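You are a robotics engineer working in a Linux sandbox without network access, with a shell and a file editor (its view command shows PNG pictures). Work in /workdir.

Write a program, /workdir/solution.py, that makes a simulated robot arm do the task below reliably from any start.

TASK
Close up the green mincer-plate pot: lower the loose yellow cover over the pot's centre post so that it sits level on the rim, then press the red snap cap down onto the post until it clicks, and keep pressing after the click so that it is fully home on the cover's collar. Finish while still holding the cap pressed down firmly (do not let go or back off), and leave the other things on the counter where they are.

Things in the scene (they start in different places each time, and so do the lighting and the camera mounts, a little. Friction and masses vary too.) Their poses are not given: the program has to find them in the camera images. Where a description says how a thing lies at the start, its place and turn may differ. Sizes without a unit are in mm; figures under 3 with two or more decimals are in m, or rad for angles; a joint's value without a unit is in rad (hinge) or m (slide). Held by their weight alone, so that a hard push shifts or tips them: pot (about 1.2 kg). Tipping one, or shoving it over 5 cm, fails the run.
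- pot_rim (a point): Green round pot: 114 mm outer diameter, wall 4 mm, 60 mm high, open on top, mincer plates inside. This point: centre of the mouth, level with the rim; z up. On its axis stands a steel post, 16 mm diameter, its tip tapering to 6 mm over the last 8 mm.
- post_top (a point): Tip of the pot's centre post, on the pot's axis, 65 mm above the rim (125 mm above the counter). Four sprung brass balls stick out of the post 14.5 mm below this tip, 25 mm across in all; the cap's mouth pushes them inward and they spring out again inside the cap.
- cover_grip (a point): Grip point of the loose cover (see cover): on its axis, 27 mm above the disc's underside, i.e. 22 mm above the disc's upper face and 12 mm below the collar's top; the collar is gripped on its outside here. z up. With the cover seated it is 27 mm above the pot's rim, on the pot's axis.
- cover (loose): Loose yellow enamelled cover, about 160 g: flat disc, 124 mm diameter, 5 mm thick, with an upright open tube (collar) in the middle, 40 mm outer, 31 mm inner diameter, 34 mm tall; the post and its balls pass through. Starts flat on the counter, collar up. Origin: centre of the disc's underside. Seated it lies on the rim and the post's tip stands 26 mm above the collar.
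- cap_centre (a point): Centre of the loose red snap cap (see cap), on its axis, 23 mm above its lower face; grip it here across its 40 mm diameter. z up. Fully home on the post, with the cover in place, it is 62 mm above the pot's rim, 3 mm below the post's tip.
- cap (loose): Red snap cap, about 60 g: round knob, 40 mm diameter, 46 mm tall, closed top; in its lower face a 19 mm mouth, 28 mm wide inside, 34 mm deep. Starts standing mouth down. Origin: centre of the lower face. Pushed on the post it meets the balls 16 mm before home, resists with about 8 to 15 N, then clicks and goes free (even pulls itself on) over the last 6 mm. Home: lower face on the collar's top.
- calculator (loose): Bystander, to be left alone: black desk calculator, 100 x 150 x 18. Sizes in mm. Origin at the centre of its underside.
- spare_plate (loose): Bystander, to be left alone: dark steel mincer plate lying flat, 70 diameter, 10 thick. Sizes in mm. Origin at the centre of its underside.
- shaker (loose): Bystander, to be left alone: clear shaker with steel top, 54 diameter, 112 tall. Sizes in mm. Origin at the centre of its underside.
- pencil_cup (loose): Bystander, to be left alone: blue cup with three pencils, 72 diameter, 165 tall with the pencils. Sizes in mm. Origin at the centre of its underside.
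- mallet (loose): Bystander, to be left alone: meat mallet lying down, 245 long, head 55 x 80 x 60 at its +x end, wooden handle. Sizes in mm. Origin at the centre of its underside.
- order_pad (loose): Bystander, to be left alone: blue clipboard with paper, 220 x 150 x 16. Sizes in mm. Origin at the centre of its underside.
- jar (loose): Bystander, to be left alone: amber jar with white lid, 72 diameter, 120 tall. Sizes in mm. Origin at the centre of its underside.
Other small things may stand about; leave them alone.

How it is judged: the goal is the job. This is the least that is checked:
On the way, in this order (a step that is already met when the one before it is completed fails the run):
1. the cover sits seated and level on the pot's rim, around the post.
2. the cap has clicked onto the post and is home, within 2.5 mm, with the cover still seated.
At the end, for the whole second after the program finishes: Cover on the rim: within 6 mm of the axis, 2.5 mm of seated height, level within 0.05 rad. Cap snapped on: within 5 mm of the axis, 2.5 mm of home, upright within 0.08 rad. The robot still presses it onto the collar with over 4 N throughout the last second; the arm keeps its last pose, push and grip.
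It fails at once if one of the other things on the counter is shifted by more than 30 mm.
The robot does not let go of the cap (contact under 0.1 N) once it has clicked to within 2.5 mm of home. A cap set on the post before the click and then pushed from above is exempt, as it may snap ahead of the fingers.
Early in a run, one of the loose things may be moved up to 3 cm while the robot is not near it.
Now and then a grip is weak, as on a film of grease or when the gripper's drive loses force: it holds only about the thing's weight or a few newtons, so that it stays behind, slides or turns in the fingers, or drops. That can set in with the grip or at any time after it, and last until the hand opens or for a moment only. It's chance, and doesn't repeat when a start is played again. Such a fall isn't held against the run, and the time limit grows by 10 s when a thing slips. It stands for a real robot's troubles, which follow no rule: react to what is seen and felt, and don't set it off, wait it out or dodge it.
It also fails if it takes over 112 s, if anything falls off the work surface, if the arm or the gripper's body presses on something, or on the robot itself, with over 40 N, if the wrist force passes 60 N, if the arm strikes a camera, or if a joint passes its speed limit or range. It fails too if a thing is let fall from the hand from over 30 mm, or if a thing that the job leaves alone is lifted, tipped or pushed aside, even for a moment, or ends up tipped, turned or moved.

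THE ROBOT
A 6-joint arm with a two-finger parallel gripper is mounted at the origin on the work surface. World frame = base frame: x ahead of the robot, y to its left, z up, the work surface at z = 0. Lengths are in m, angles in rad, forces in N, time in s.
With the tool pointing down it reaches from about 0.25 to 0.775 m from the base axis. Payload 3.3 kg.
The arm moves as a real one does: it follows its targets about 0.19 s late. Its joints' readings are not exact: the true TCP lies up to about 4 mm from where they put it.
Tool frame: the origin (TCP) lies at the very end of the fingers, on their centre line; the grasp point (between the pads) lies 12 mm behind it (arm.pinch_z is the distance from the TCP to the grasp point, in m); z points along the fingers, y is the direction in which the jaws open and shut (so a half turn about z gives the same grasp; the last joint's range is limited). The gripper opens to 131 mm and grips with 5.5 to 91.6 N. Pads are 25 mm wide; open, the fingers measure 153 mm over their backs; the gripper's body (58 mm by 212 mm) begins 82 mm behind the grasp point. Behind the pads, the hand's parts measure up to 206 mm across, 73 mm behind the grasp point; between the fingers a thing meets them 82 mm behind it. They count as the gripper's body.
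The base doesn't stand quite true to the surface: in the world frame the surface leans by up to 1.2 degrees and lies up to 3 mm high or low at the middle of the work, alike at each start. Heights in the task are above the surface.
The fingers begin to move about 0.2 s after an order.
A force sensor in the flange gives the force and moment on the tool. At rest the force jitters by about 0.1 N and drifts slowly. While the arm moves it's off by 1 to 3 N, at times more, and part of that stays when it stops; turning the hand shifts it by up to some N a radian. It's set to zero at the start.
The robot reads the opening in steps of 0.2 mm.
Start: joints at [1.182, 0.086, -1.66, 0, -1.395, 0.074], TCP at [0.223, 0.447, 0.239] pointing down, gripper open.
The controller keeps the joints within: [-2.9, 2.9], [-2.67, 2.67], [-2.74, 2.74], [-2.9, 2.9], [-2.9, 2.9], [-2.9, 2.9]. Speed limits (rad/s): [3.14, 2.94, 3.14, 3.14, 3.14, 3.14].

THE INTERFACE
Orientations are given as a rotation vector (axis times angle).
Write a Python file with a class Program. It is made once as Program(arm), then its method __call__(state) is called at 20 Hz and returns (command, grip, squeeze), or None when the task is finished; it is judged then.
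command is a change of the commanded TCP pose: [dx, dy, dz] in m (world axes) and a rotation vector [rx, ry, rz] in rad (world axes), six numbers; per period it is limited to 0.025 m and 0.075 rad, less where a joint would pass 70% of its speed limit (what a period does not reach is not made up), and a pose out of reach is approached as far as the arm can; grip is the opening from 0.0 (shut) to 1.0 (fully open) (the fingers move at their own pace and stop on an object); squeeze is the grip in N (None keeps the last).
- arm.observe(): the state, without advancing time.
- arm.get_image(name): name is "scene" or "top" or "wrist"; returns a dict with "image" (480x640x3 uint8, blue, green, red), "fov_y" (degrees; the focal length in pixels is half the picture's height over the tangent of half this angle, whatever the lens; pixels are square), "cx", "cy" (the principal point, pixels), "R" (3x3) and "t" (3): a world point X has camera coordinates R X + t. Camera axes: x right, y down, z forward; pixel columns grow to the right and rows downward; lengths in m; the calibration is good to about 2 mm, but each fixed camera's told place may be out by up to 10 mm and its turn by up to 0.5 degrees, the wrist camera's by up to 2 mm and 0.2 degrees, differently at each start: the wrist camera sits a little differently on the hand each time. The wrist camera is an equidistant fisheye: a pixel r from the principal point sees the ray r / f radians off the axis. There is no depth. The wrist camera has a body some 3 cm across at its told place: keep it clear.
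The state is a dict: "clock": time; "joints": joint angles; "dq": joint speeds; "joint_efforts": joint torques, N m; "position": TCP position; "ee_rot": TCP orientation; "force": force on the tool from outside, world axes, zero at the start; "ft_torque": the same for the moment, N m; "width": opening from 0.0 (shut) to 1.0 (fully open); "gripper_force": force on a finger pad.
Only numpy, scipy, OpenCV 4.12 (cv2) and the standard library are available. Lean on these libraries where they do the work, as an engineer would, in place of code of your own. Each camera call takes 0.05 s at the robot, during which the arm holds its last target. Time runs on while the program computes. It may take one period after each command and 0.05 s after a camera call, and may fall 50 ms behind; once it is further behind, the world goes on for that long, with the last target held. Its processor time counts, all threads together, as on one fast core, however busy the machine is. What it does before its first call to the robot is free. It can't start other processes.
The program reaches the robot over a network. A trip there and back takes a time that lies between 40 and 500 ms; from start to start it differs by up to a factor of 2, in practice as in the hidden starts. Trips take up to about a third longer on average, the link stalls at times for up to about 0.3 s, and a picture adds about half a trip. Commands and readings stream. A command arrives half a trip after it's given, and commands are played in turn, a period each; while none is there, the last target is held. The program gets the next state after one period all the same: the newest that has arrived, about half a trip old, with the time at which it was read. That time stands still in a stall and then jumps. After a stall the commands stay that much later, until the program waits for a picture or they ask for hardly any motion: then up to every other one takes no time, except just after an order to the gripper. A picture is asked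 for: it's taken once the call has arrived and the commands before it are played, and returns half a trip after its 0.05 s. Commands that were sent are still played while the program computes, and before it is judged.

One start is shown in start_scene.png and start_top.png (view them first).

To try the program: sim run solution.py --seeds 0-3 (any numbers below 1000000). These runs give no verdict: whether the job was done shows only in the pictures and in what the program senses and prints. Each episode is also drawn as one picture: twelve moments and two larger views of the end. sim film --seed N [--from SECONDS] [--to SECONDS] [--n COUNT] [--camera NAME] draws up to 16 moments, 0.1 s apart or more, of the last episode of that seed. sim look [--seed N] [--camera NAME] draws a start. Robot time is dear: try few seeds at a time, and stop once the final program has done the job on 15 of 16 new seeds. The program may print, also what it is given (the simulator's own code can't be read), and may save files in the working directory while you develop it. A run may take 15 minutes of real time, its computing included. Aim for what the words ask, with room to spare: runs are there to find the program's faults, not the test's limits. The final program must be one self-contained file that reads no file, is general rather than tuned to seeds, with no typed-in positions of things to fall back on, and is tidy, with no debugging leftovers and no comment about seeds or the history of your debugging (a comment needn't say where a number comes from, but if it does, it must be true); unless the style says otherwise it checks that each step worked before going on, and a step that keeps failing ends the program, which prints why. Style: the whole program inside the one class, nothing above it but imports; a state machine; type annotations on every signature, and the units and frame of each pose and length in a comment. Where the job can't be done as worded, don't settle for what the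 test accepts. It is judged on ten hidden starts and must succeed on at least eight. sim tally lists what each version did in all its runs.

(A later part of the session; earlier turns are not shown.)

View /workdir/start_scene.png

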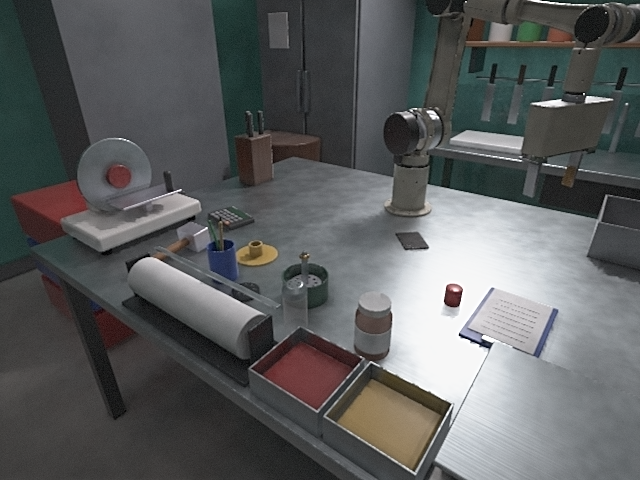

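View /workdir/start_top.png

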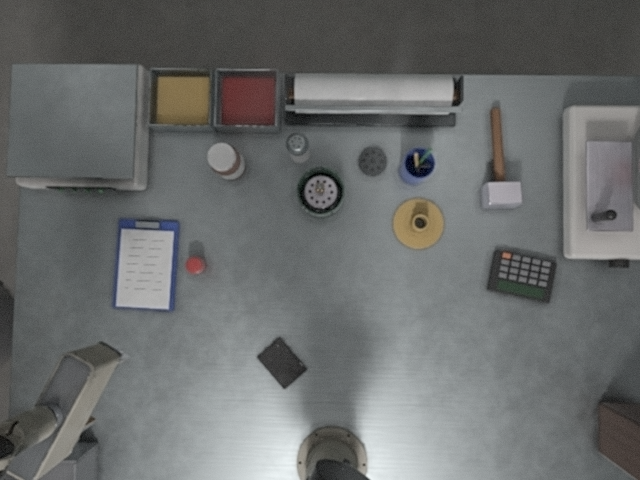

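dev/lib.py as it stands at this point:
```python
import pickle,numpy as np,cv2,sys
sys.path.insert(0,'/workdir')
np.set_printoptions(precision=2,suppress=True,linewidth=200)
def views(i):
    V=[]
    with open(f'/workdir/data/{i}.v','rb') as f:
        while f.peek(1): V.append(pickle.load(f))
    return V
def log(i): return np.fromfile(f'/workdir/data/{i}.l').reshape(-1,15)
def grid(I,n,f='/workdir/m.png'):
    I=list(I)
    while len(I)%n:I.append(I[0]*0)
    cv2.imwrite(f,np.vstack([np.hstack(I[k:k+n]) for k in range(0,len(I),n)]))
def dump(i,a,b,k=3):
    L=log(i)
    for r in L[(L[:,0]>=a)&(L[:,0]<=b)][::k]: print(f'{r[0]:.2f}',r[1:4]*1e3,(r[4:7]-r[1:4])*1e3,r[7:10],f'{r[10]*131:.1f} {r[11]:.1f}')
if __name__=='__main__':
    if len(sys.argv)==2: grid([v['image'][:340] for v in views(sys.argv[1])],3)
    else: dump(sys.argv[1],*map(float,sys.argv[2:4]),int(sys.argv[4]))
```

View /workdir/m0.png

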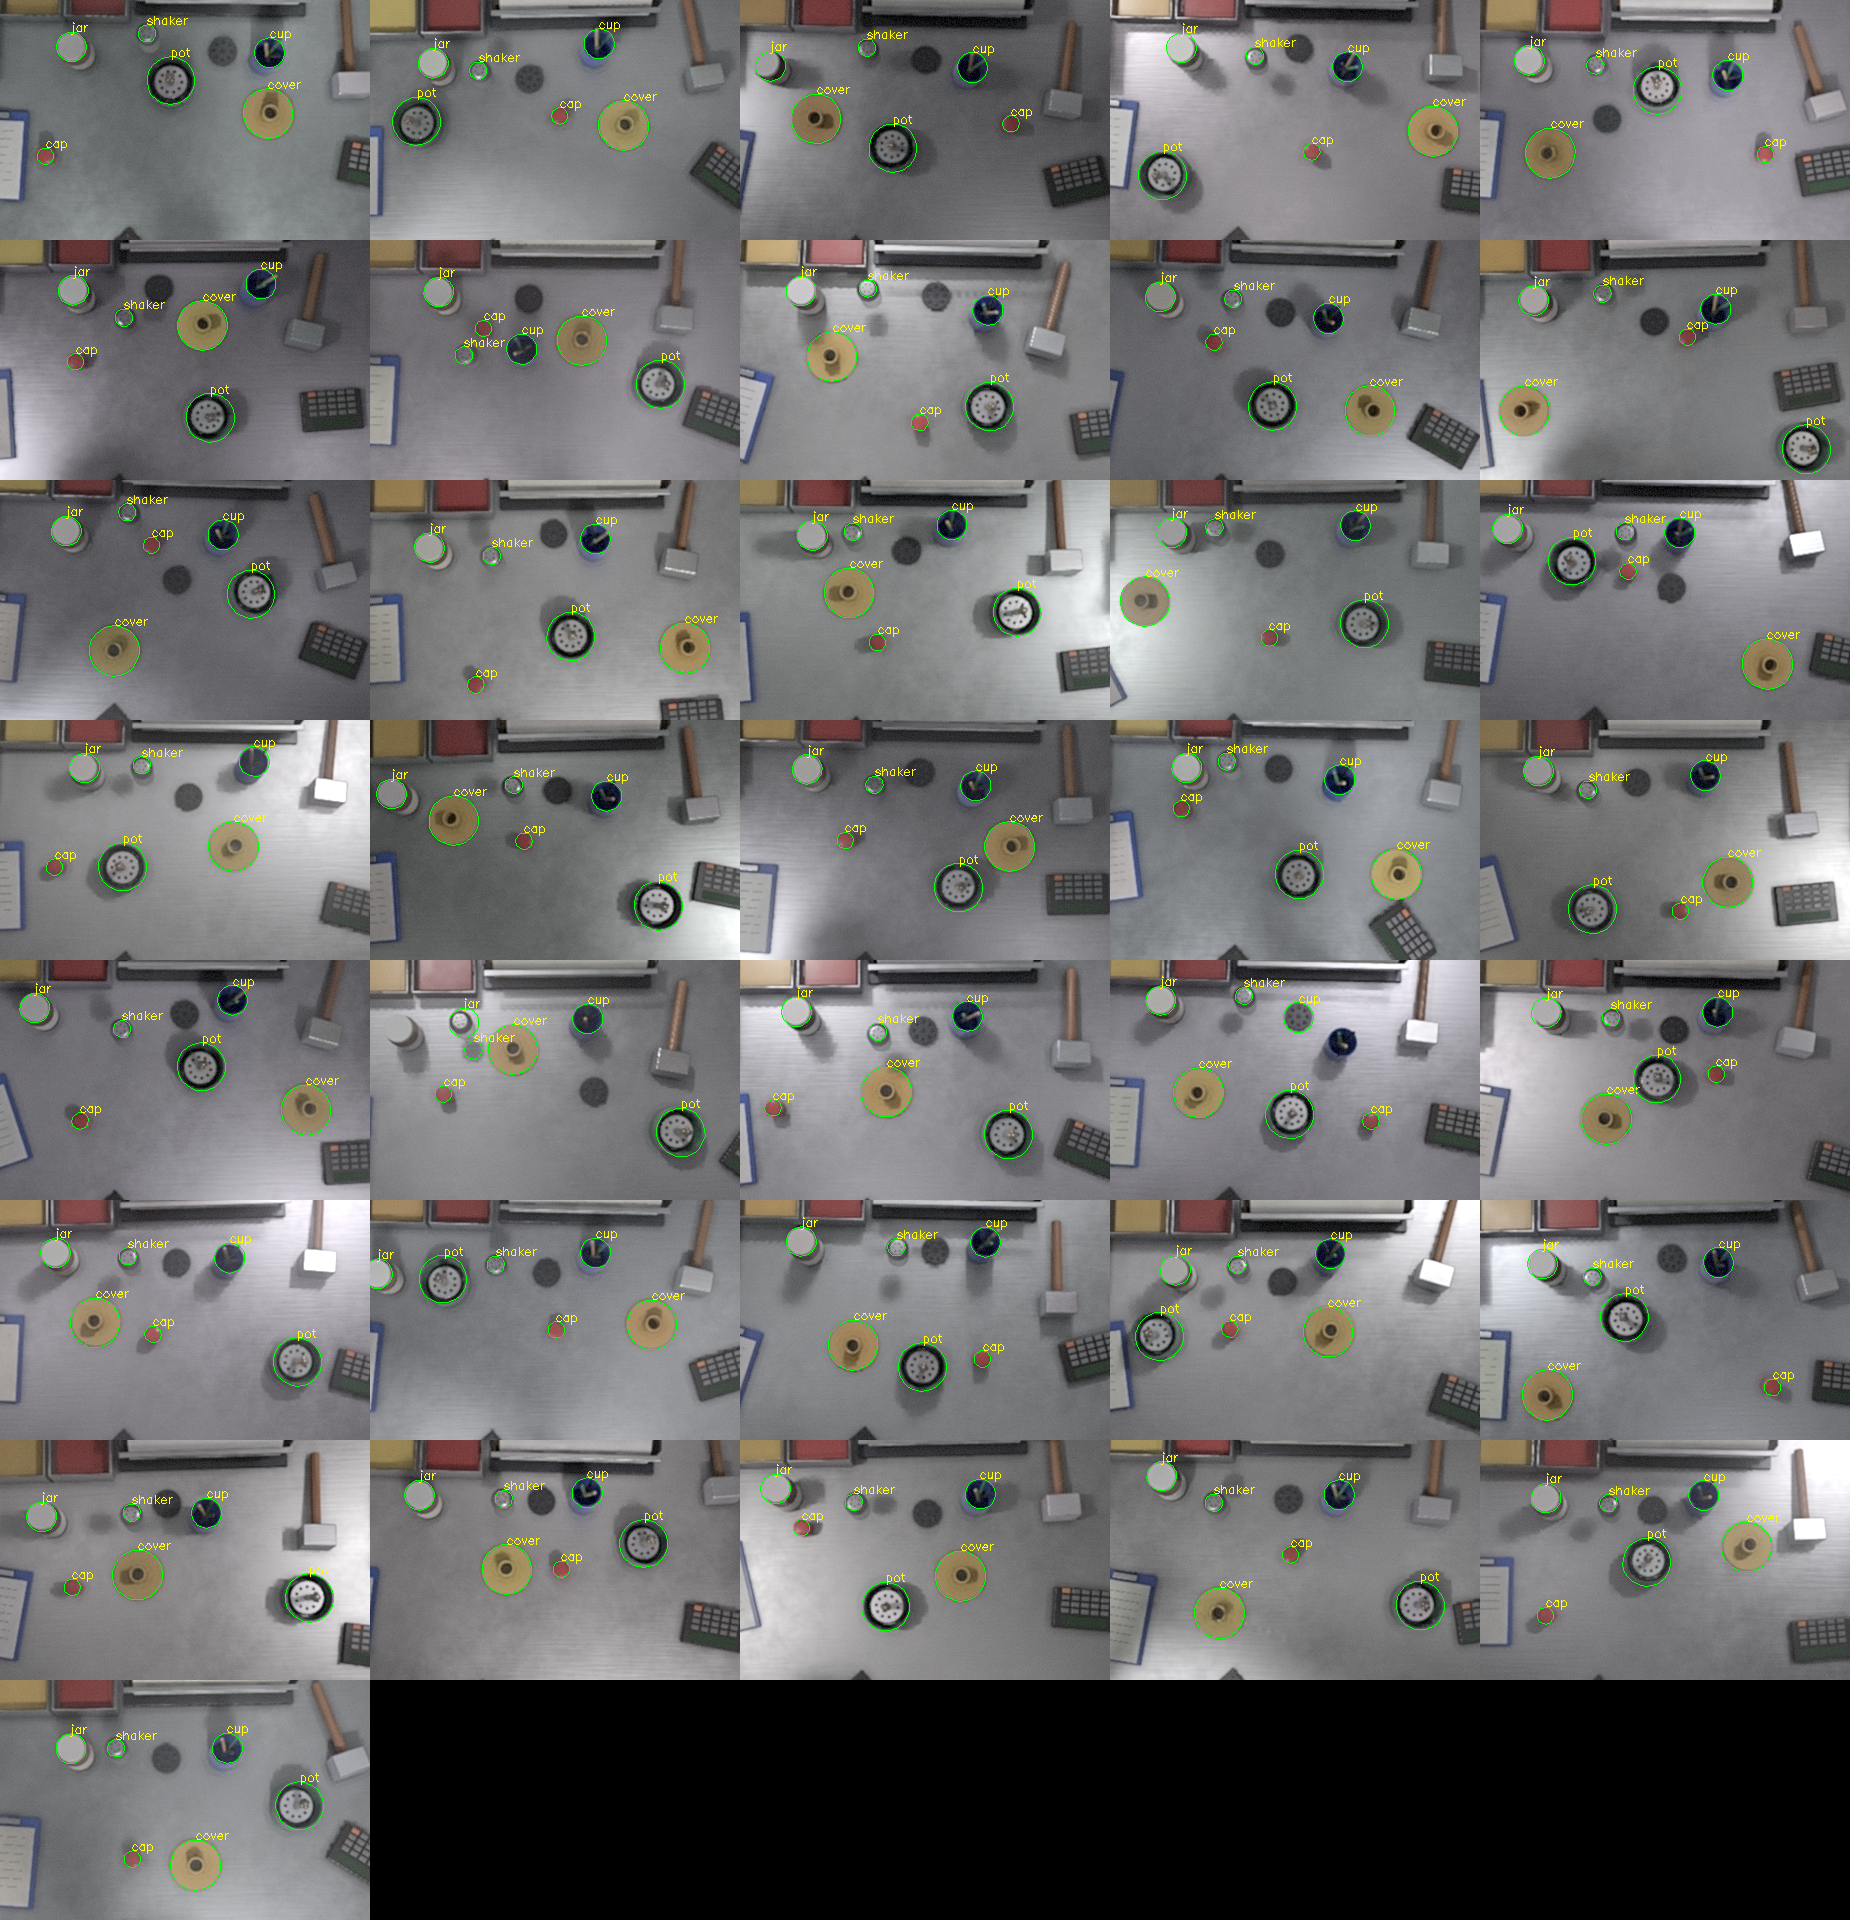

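```bash
cd /workdir; python3 dev/lib.py 8557934038 37 48 5; echo; python3 dev/lib.py 8557934038 48 64 40; echo; python3 dev/lib.py 8557934038 67 93 12; echo; python3 dev/lib.py 8557954182 40 48 5; echo; python3 dev/lib.py 8557954182 98 107 5; python3 - <<'E'
import sys;sys.path.insert(0,'dev')
from lib import *
O=[]
for i in(8557773556,8557954182,8557934038,8557937759):
    O+=[cv2.resize(v['image'][140:340,245:445],None,fx=2,fy=2) for v in views(i)[10:14]]
grid(O,4)
E
```

View /workdir/m.png

View /workdir/pics/film_8_1.png

```text
37.00 [518.76  72.49 158.82] [ -0.04   0.46 -12.11] [-1.29 -0.94 -0.4 ] 38.6 70.0
37.26 [518.78  72.94 150.41] [-0.06  0.09 -5.06] [-0.68 -0.31 -0.62] 38.6 70.0
37.49 [518.75  73.16 146.37] [-0.03 -0.14 -1.01] [-1.38 -1.35 -0.64] 38.6 70.0
37.59 [518.86  73.21 146.08] [-0.14 -0.18 -0.97] [-1.47 -1.52  0.05] 38.6 70.0
38.00 [518.89  73.22 145.78] [-0.17 -0.19 -1.92] [-1.56 -1.37  0.36] 38.6 70.0
38.26 [518.86  73.22 144.94] [-0.14 -0.19 -2.33] [-1.39 -1.95 -0.2 ] 38.6 70.0
38.49 [518.84  73.22 143.78] [-0.12 -0.19 -2.42] [-1.71 -2.08 -0.54] 38.6 70.0
38.74 [518.84  73.21 142.55] [-0.12 -0.18 -2.44] [-1.73 -1.1  -0.2 ] 38.6 70.0
39.01 [518.85  73.21 141.22] [-0.13 -0.18 -2.37] [-1.37 -0.54 -0.18] 38.6 70.0
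39.24 [518.85  73.22 140.06] [-0.13 -0.19 -2.45] [-1.85 -1.24 -0.66] 38.6 70.0
39.50 [518.85  73.22 138.76] [-0.13 -0.19 -2.4 ] [-1.7  -2.06 -1.06] 38.6 70.0
39.76 [518.85  73.22 137.47] [-0.13 -0.19 -2.37] [-1.91 -1.72 -0.83] 38.6 70.0
40.01 [518.85  73.22 136.23] [-0.13 -0.2  -2.37] [-2.17 -1.58 -0.73] 38.6 70.0
40.25 [518.84  73.22 135.  ] [-0.12 -0.19 -2.39] [-1.22 -2.06 -0.48] 38.6 70.0
40.51 [518.9   73.23 133.84] [-0.18 -0.2  -2.48] [-2.19 -1.56  1.31] 38.6 70.0
40.76 [519.21  73.31 133.18] [-0.49 -0.28 -3.06] [-3.22  0.36  6.15] 38.6 70.0
41.00 [519.13  73.32 132.23] [-0.43 -0.27 -3.24] [-4.32  0.82  9.  ] 38.6 70.0
41.26 [519.27  73.51 131.8 ] [-0.62 -0.46 -3.66] [-5.83 -0.45 15.97] 38.6 70.0
41.48 [519.41  73.53 131.6 ] [-0.83 -0.49 -4.01] [-7.2  -0.14 19.86] 38.6 70.0
41.75 [519.49  73.66 131.3 ] [-1.02 -0.62 -4.08] [-8.69  0.46 24.36] 38.6 70.0
42.00 [519.56  73.69 131.22] [-1.21 -0.64 -4.19] [-9.55  0.27 27.44] 38.6 70.0
42.24 [519.56  73.7  131.09] [-1.34 -0.65 -4.13] [-9.79  0.03 29.25] 38.6 70.0
42.51 [519.57  73.7  131.05] [-1.49 -0.64 -4.05] [-9.88  0.02 31.72] 38.6 70.0
42.73 [519.56  73.68 131.01] [-1.62 -0.62 -3.93] [-10.09   0.61  33.02] 38.6 70.0
43.00 [519.56  73.67 130.99] [-1.76 -0.6  -3.84] [-9.98  0.38 34.03] 38.6 70.0
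43.25 [519.55  73.69 130.97] [-1.89 -0.6  -3.75] [-10.06   0.47  35.09] 38.6 70.0
43.50 [519.4   73.8  130.65] [-1.85 -0.7  -3.36] [-8.24  0.75 31.71] 38.6 70.0
43.76 [519.39  73.81 130.64] [-1.94 -0.69 -3.27] [-7.95  0.55 32.59] 38.6 70.0
44.00 [519.37  73.8  130.61] [-1.98 -0.68 -3.2 ] [-7.86  0.46 32.98] 38.6 70.0
44.25 [519.37  73.81 130.62] [-2.08 -0.68 -3.14] [-7.68  0.74 33.29] 38.6 70.0
44.51 [519.37  73.81 130.62] [-2.17 -0.67 -3.06] [-7.38  0.62 33.78] 38.6 70.0
44.76 [519.36  73.81 130.61] [-2.25 -0.65 -2.97] [-7.16  0.64 34.29] 38.6 70.0
45.00 [519.34  73.81 130.58] [-2.31 -0.64 -2.87] [-7.1   0.65 34.49] 38.6 70.0
45.23 [519.34  73.81 130.59] [-2.4  -0.62 -2.8 ] [-7.15  0.58 34.84] 38.6 70.0
45.49 [519.26  73.82 130.56] [-2.4  -0.62 -2.7 ] [-10.16   0.8   36.  ] 38.6 70.0
45.75 [519.22  73.83 130.53] [-2.45 -0.63 -2.61] [-9.22  0.59 37.45] 38.6 70.0
46.00 [519.2   73.83 130.51] [-2.54 -0.61 -2.51] [-8.7   0.93 39.06] 38.6 70.0
46.25 [519.22  73.82 130.53] [-2.67 -0.59 -2.46] [-8.08  0.76 37.67] 38.6 70.0
46.50 [519.1   73.81 130.54] [-2.64 -0.55 -2.39] [-6.66  1.72 36.05] 38.6 70.0
46.75 [519.06  73.86 130.59] [-2.66 -0.59 -2.37] [-6.36  0.58 35.42] 38.6 70.0
47.00 [519.    73.87 130.61] [-2.66 -0.58 -2.32] [-5.35  0.17 34.51] 38.6 70.0
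47.26 [518.97  73.86 130.62] [-2.68 -0.57 -2.25] [-4.87  0.33 33.49] 38.6 70.0
47.51 [518.97  73.86 130.62] [-2.71 -0.56 -2.17] [-5.11  0.04 33.35] 38.6 70.0
47.75 [518.95  73.87 130.63] [-2.73 -0.57 -2.11] [-4.78 -0.13 32.7 ] 38.6 70.0
48.00 [518.95  73.86 130.64] [-2.75 -0.56 -2.04] [-4.22  0.18 31.96] 38.6 70.0

48.00 [518.95  73.86 130.64] [-2.75 -0.56 -2.04] [-4.22  0.18 31.96] 38.6 70.0
50.01 [518.88  73.86 130.68] [-2.76 -0.5  -1.96] [-3.03  0.21 29.9 ] 38.6 70.0
51.98 [518.88  73.85 130.67] [-2.77 -0.41 -1.98] [-2.93  0.64 29.89] 38.6 70.0
54.01 [518.89  73.89 130.69] [-2.8  -0.39 -2.12] [-3.09  0.14 29.27] 38.6 70.0
55.86 [518.91  73.89 130.65] [-2.92 -0.37 -1.83] [-3.85 -0.06 31.63] 38.6 70.0
58.00 [518.76  73.86 130.68] [-2.82 -0.24 -1.69] [-2.94  0.64 30.78] 38.6 70.0
60.00 [518.78  73.91 130.7 ] [-2.84 -0.22 -1.52] [-2.8  -0.23 30.34] 38.6 70.0
61.99 [518.77  73.91 130.75] [-2.85 -0.22 -1.75] [-3.12 -0.52 27.58] 38.6 70.0

67.01 [518.84  73.32 168.26] [-0.25 -0.3  -1.45] [-1.7  -0.75 -0.35] 0.4 0.0
67.59 [518.67  73.28 166.22] [-0.08 -0.27 -2.42] [-2.01 -1.31 -0.13] 0.4 0.0
68.21 [519.05  73.36 163.92] [-0.46 -0.35 -3.04] [-2.59 -0.79  7.29] 0.4 3.4
68.80 [519.64  73.48 162.78] [-1.07 -0.47 -3.89] [-4.76 -0.37 18.43] 0.4 9.0
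69.41 [520.23  73.61 162.49] [-1.75 -0.59 -4.42] [-5.93 -1.02 25.73] 0.4 12.7
70.01 [520.39  73.61 162.34] [-2.04 -0.6  -4.5 ] [-5.99 -2.03 28.91] 0.4 14.1
70.58 [520.38  73.62 162.28] [-2.18 -0.6  -4.39] [-6.28 -1.87 30.77] 0.4 15.0
71.19 [520.34  73.6  162.25] [-2.28 -0.58 -4.18] [-6.16 -2.2  31.75] 0.4 15.4
71.81 [520.31  73.59 162.23] [-2.39 -0.58 -3.98] [-6.51 -1.88 32.47] 0.4 15.8
72.40 [520.05  73.58 161.99] [-2.29 -0.56 -3.56] [-6.71  0.48 32.16] 0.4 15.1
72.99 [520.03  73.57 161.96] [-2.43 -0.55 -3.35] [-6.83  0.61 32.97] 0.4 15.5
73.59 [520.    73.57 161.95] [-2.57 -0.54 -3.17] [-7.03  0.58 33.69] 0.4 15.9
74.20 [519.95  73.57 161.91] [-2.7  -0.52 -2.94] [-7.06  0.89 34.93] 0.4 16.4
74.80 [519.93  73.56 161.9 ] [-2.86 -0.49 -2.75] [-6.95  0.96 35.84] 0.4 16.9
75.40 [519.87  73.51 161.82] [-2.99 -0.42 -2.49] [-5.73 -1.11 33.48] 0.4 15.8
76.01 [519.69  73.46 161.65] [-2.95 -0.37 -2.14] [-6.24 -1.28 34.77] 0.4 16.5
76.59 [519.67  73.46 161.64] [-3.06 -0.37 -1.96] [-6.27 -1.32 35.41] 0.4 16.8
77.20 [519.62  73.49 161.83] [-3.17 -0.39 -1.98] [-6.9   0.74 34.16] 0.4 16.3
77.80 [519.46  73.45 161.83] [-3.16 -0.33 -1.8 ] [-6.1   1.16 32.47] 0.4 15.6
78.39 [519.3   73.43 161.83] [-3.12 -0.28 -1.64] [-5.61  1.02 31.43] 0.4 15.3
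79.00 [519.2   73.41 161.86] [-3.12 -0.23 -1.52] [-5.13  1.11 30.3 ] 0.4 14.8
79.60 [519.13  73.38 161.85] [-3.13 -0.16 -1.48] [-5.02  1.22 29.62] 0.4 14.5
80.21 [519.04  73.38 161.86] [-3.11 -0.12 -1.52] [-4.79  1.31 29.15] 0.4 14.4
80.81 [518.88  73.31 161.82] [-3.05 -0.03 -1.47] [-5.81 -0.76 30.15] 0.4 14.9
81.40 [518.79  73.29 161.82] [-3.06 -0.01 -1.44] [-5.53 -0.96 29.35] 0.4 14.6
82.00 [518.7   73.26 161.83] [-3.06  0.02 -1.48] [-5.07 -0.6  28.94] 0.4 14.5
82.60 [518.59  73.24 161.8 ] [-3.04  0.03 -1.51] [-4.94 -0.83 28.94] 0.4 14.6
83.21 [518.51  73.23 161.8 ] [-3.03  0.05 -1.57] [-4.83 -0.65 28.98] 0.4 14.6
83.78 [518.44  73.21 161.79] [-3.04  0.06 -1.63] [-5.03 -0.32 29.03] 0.4 14.7
84.41 [518.36  73.2  161.79] [-3.02  0.08 -1.67] [-4.67 -0.49 29.09] 0.4 14.7
85.01 [518.3   73.18 161.78] [-3.02  0.1  -1.72] [-4.54 -0.29 28.95] 0.4 14.8
85.60 [518.24  73.18 161.76] [-3.01  0.09 -1.76] [-4.45 -0.17 29.03] 0.4 14.9
86.18 [518.12  73.15 161.72] [-2.94  0.12 -1.71] [-5.68 -0.13 31.13] 0.4 15.9
86.80 [518.1   73.16 161.75] [-3.04  0.12 -1.6 ] [-5.34  0.08 29.44] 0.4 15.0
87.39 [517.96  73.13 161.76] [-2.97  0.15 -1.66] [-4.72  0.12 28.91] 0.4 14.7
88.01 [517.89  73.11 161.76] [-2.97  0.17 -1.71] [-4.57  0.24 29.43] 0.4 14.8
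88.60 [517.83  73.1  161.75] [-2.96  0.18 -1.74] [-4.21  0.12 29.16] 0.4 14.8
89.17 [517.77  73.09 161.75] [-2.95  0.19 -1.75] [-4.15  0.35 29.42] 0.4 14.8
89.80 [517.75  73.08 161.75] [-2.96  0.21 -1.76] [-4.11  0.27 29.4 ] 0.4 14.8
90.40 [517.7   73.07 161.75] [-2.95  0.22 -1.77] [-4.    0.57 29.44] 0.4 14.8
90.99 [517.67  73.06 161.75] [-2.95  0.24 -1.78] [-3.8   0.66 29.47] 0.4 14.8
91.58 [517.65  73.05 161.74] [-2.95  0.25 -1.78] [-3.8   0.63 29.48] 0.4 14.7
92.20 [517.63  73.05 161.74] [-2.94  0.26 -1.79] [-3.69  0.45 29.47] 0.4 14.8
92.81 [514.37  72.14 158.63] [ 0.32  1.17 24.93] [-1.05 -0.68  0.72] 60.0 0.0

40.03 [579.76 308.85 149.81] [-0.07 -0.2  -0.8 ] [-3.03 -0.92 -0.47] 39.4 70.0
40.29 [579.85 308.91 149.61] [-0.16 -0.26 -1.86] [-3.71 -0.79 -0.18] 39.4 70.0
40.52 [579.85 308.9  149.03] [-0.16 -0.25 -2.52] [-3.43 -0.45 -0.53] 39.4 70.0
40.79 [579.78 308.86 147.51] [-0.09 -0.21 -2.25] [-2.82 -0.1  -0.44] 39.4 70.0
41.03 [579.81 308.88 146.42] [-0.12 -0.23 -2.41] [-2.37 -0.58 -0.12] 39.4 70.0
41.28 [579.8  308.87 145.18] [-0.11 -0.22 -2.42] [-2.58 -0.22  0.41] 39.4 70.0
41.46 [579.8  308.87 144.28] [-0.11 -0.22 -2.52] [-3.66 -0.68  1.02] 39.4 70.0
41.78 [579.79 308.87 142.76] [-0.1  -0.22 -2.25] [-3.63 -0.74  0.75] 39.4 70.0
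42.02 [579.81 308.89 141.86] [-0.12 -0.24 -2.6 ] [-3.34 -0.18  0.04] 39.4 70.0
42.28 [579.79 308.88 140.57] [-0.1  -0.22 -2.56] [-3.21 -0.91  0.35] 39.4 70.0
42.53 [579.8  308.87 139.34] [-0.11 -0.22 -2.58] [-3.16 -0.18 -0.45] 39.4 70.0
42.78 [579.79 308.87 138.09] [-0.1  -0.22 -2.58] [-3.48 -1.59 -0.89] 39.4 70.0
43.02 [579.74 308.84 136.86] [-0.05 -0.19 -2.6 ] [-4.37 -0.98 -0.3 ] 39.4 70.0
43.28 [579.82 308.89 135.95] [-0.13 -0.24 -2.94] [-5.31 -0.5   3.33] 39.4 70.0
43.50 [579.94 308.97 135.45] [-0.27 -0.32 -3.61] [-5.67 -0.68  7.37] 39.4 70.0
43.78 [579.82 308.9  134.38] [-0.17 -0.25 -3.6 ] [-6.5  -1.56  9.92] 39.4 70.0
44.02 [579.92 308.95 134.05] [-0.32 -0.3  -4.11] [-7.76 -2.37 14.89] 39.4 70.0
44.28 [580.04 309.03 133.77] [-0.51 -0.38 -4.44] [-9.07 -2.78 18.96] 39.4 70.0
44.54 [580.15 309.09 133.6 ] [-0.71 -0.45 -4.66] [-10.03  -2.83  22.91] 39.4 70.0
44.78 [580.22 309.13 133.45] [-0.88 -0.51 -4.79] [-10.44  -3.1   24.81] 39.4 70.0
45.03 [580.29 309.18 133.33] [-1.06 -0.57 -4.85] [-10.21  -3.35  25.94] 39.4 70.0
45.29 [580.37 309.22 133.24] [-1.25 -0.62 -4.86] [-10.64  -3.06  27.36] 39.4 70.0
45.52 [580.35 309.21 133.1 ] [-1.35 -0.62 -4.78] [-10.66  -2.62  29.19] 39.4 70.0
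45.78 [580.36 309.22 133.05] [-1.47 -0.64 -4.73] [-10.86  -3.02  29.82] 39.4 70.0
46.03 [580.36 309.22 133.01] [-1.6  -0.65 -4.62] [-11.05  -2.72  32.23] 39.4 70.0
46.28 [580.35 309.21 132.96] [-1.7  -0.64 -4.5 ] [-11.04  -2.65  32.98] 39.4 70.0
46.53 [580.33 309.19 132.95] [-1.81 -0.62 -4.41] [-11.02  -2.36  34.28] 39.4 70.0
46.78 [580.32 309.2  132.91] [-1.93 -0.63 -4.3 ] [-11.07  -2.8   35.64] 39.4 70.0
47.03 [580.36 309.19 132.83] [-2.08 -0.63 -4.14] [-10.42  -2.38  35.19] 39.4 70.0
47.27 [580.11 309.06 132.59] [-1.95 -0.51 -3.82] [-11.91  -2.58  35.26] 39.4 70.0
47.53 [580.13 309.08 132.58] [-2.09 -0.52 -3.74] [-10.33  -2.42  36.64] 39.4 70.0
47.78 [580.2  309.16 132.6 ] [-2.29 -0.6  -3.68] [-11.6   -0.82  37.95] 39.4 70.1

98.00 [580.65 309.53 186.31] [ -1.06  -0.92 -14.04] [-3.24 -0.72  0.78] 0.4 0.0
98.25 [580.51 309.26 178.29] [ -0.93  -0.65 -15.72] [-2.91 -0.38  0.32] 0.4 0.0
98.49 [579.9  308.87 168.44] [ -0.32  -0.26 -14.48] [-3.91 -1.16  1.15] 0.4 0.5
98.75 [580.05 308.92 159.36] [ -0.47  -0.31 -11.02] [-2.75 -2.05  3.72] 0.4 1.5
99.01 [580.73 309.04 153.01] [-1.14 -0.44 -6.14] [-2.06 -1.49 11.6 ] 0.4 4.2
99.24 [581.16 309.29 150.86] [-1.57 -0.68 -3.99] [-3.68 -1.87 17.84] 0.4 6.7
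99.49 [581.34 309.4  150.67] [-1.75 -0.79 -3.8 ] [-3.16 -2.07 15.53] 0.4 5.9
99.75 [581.23 309.33 150.27] [-1.64 -0.72 -3.4 ] [-3.46 -2.36 16.23] 0.4 6.3
99.99 [581.22 309.34 150.26] [-1.63 -0.73 -3.39] [-3.42 -2.36 16.12] 0.4 6.3
100.25 [581.22 309.33 150.26] [-1.63 -0.73 -3.39] [-3.16 -2.26 16.14] 0.4 6.3
100.47 [581.22 309.34 150.26] [-1.64 -0.74 -3.39] [-3.61 -2.36 16.15] 0.4 6.3
100.75 [581.22 309.33 150.26] [-1.64 -0.72 -3.39] [-3.52 -2.29 16.29] 0.4 6.3
101.00 [581.22 309.34 150.27] [-1.64 -0.74 -3.39] [-3.39 -2.25 16.38] 0.4 6.3
101.25 [581.22 309.34 150.27] [-1.63 -0.74 -3.4 ] [-3.47 -2.26 16.23] 0.4 6.3
101.50 [581.22 309.35 150.27] [-0.    0.   -0.91] [-3.36 -2.1  16.33] 0.4 6.3
101.75 [581.29 309.38 150.2 ] [-0.07 -0.03 -1.97] [-3.83 -2.22 18.16] 0.4 6.8
101.98 [581.46 309.48 149.95] [-0.25 -0.13 -2.62] [-4.92 -2.23 21.03] 0.4 8.1
102.24 [581.66 309.59 149.24] [-0.44 -0.25 -2.53] [-4.86 -2.53 24.49] 0.4 9.5
102.50 [581.76 309.67 149.05] [-0.55 -0.32 -2.96] [-5.44 -2.72 27.66] 0.4 10.4
102.75 [581.95 309.71 148.75] [-0.74 -0.36 -3.23] [-5.07 -3.76 28.78] 0.4 11.3
103.01 [582.   309.75 148.5 ] [-0.8  -0.41 -3.45] [-6.09 -2.74 29.85] 0.4 11.4
103.25 [582.08 309.78 148.33] [-0.9  -0.44 -3.7 ] [-6.05 -2.96 31.58] 0.4 12.1
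103.50 [582.15 309.85 148.28] [-1.01 -0.5  -3.95] [-6.69 -3.13 33.64] 0.4 12.9
103.74 [582.26 309.82 148.  ] [-1.14 -0.49 -3.93] [-6.34 -4.59 34.68] 0.4 13.8
104.01 [582.35 309.88 147.95] [-1.26 -0.57 -4.09] [-6.59 -4.51 36.04] 0.4 14.3
104.25 [582.38 309.88 147.89] [-1.32 -0.58 -4.14] [-6.65 -4.26 37.51] 0.4 14.7
104.50 [582.43 309.92 147.86] [-1.4  -0.63 -4.16] [-6.83 -4.44 38.41] 0.4 15.1
```

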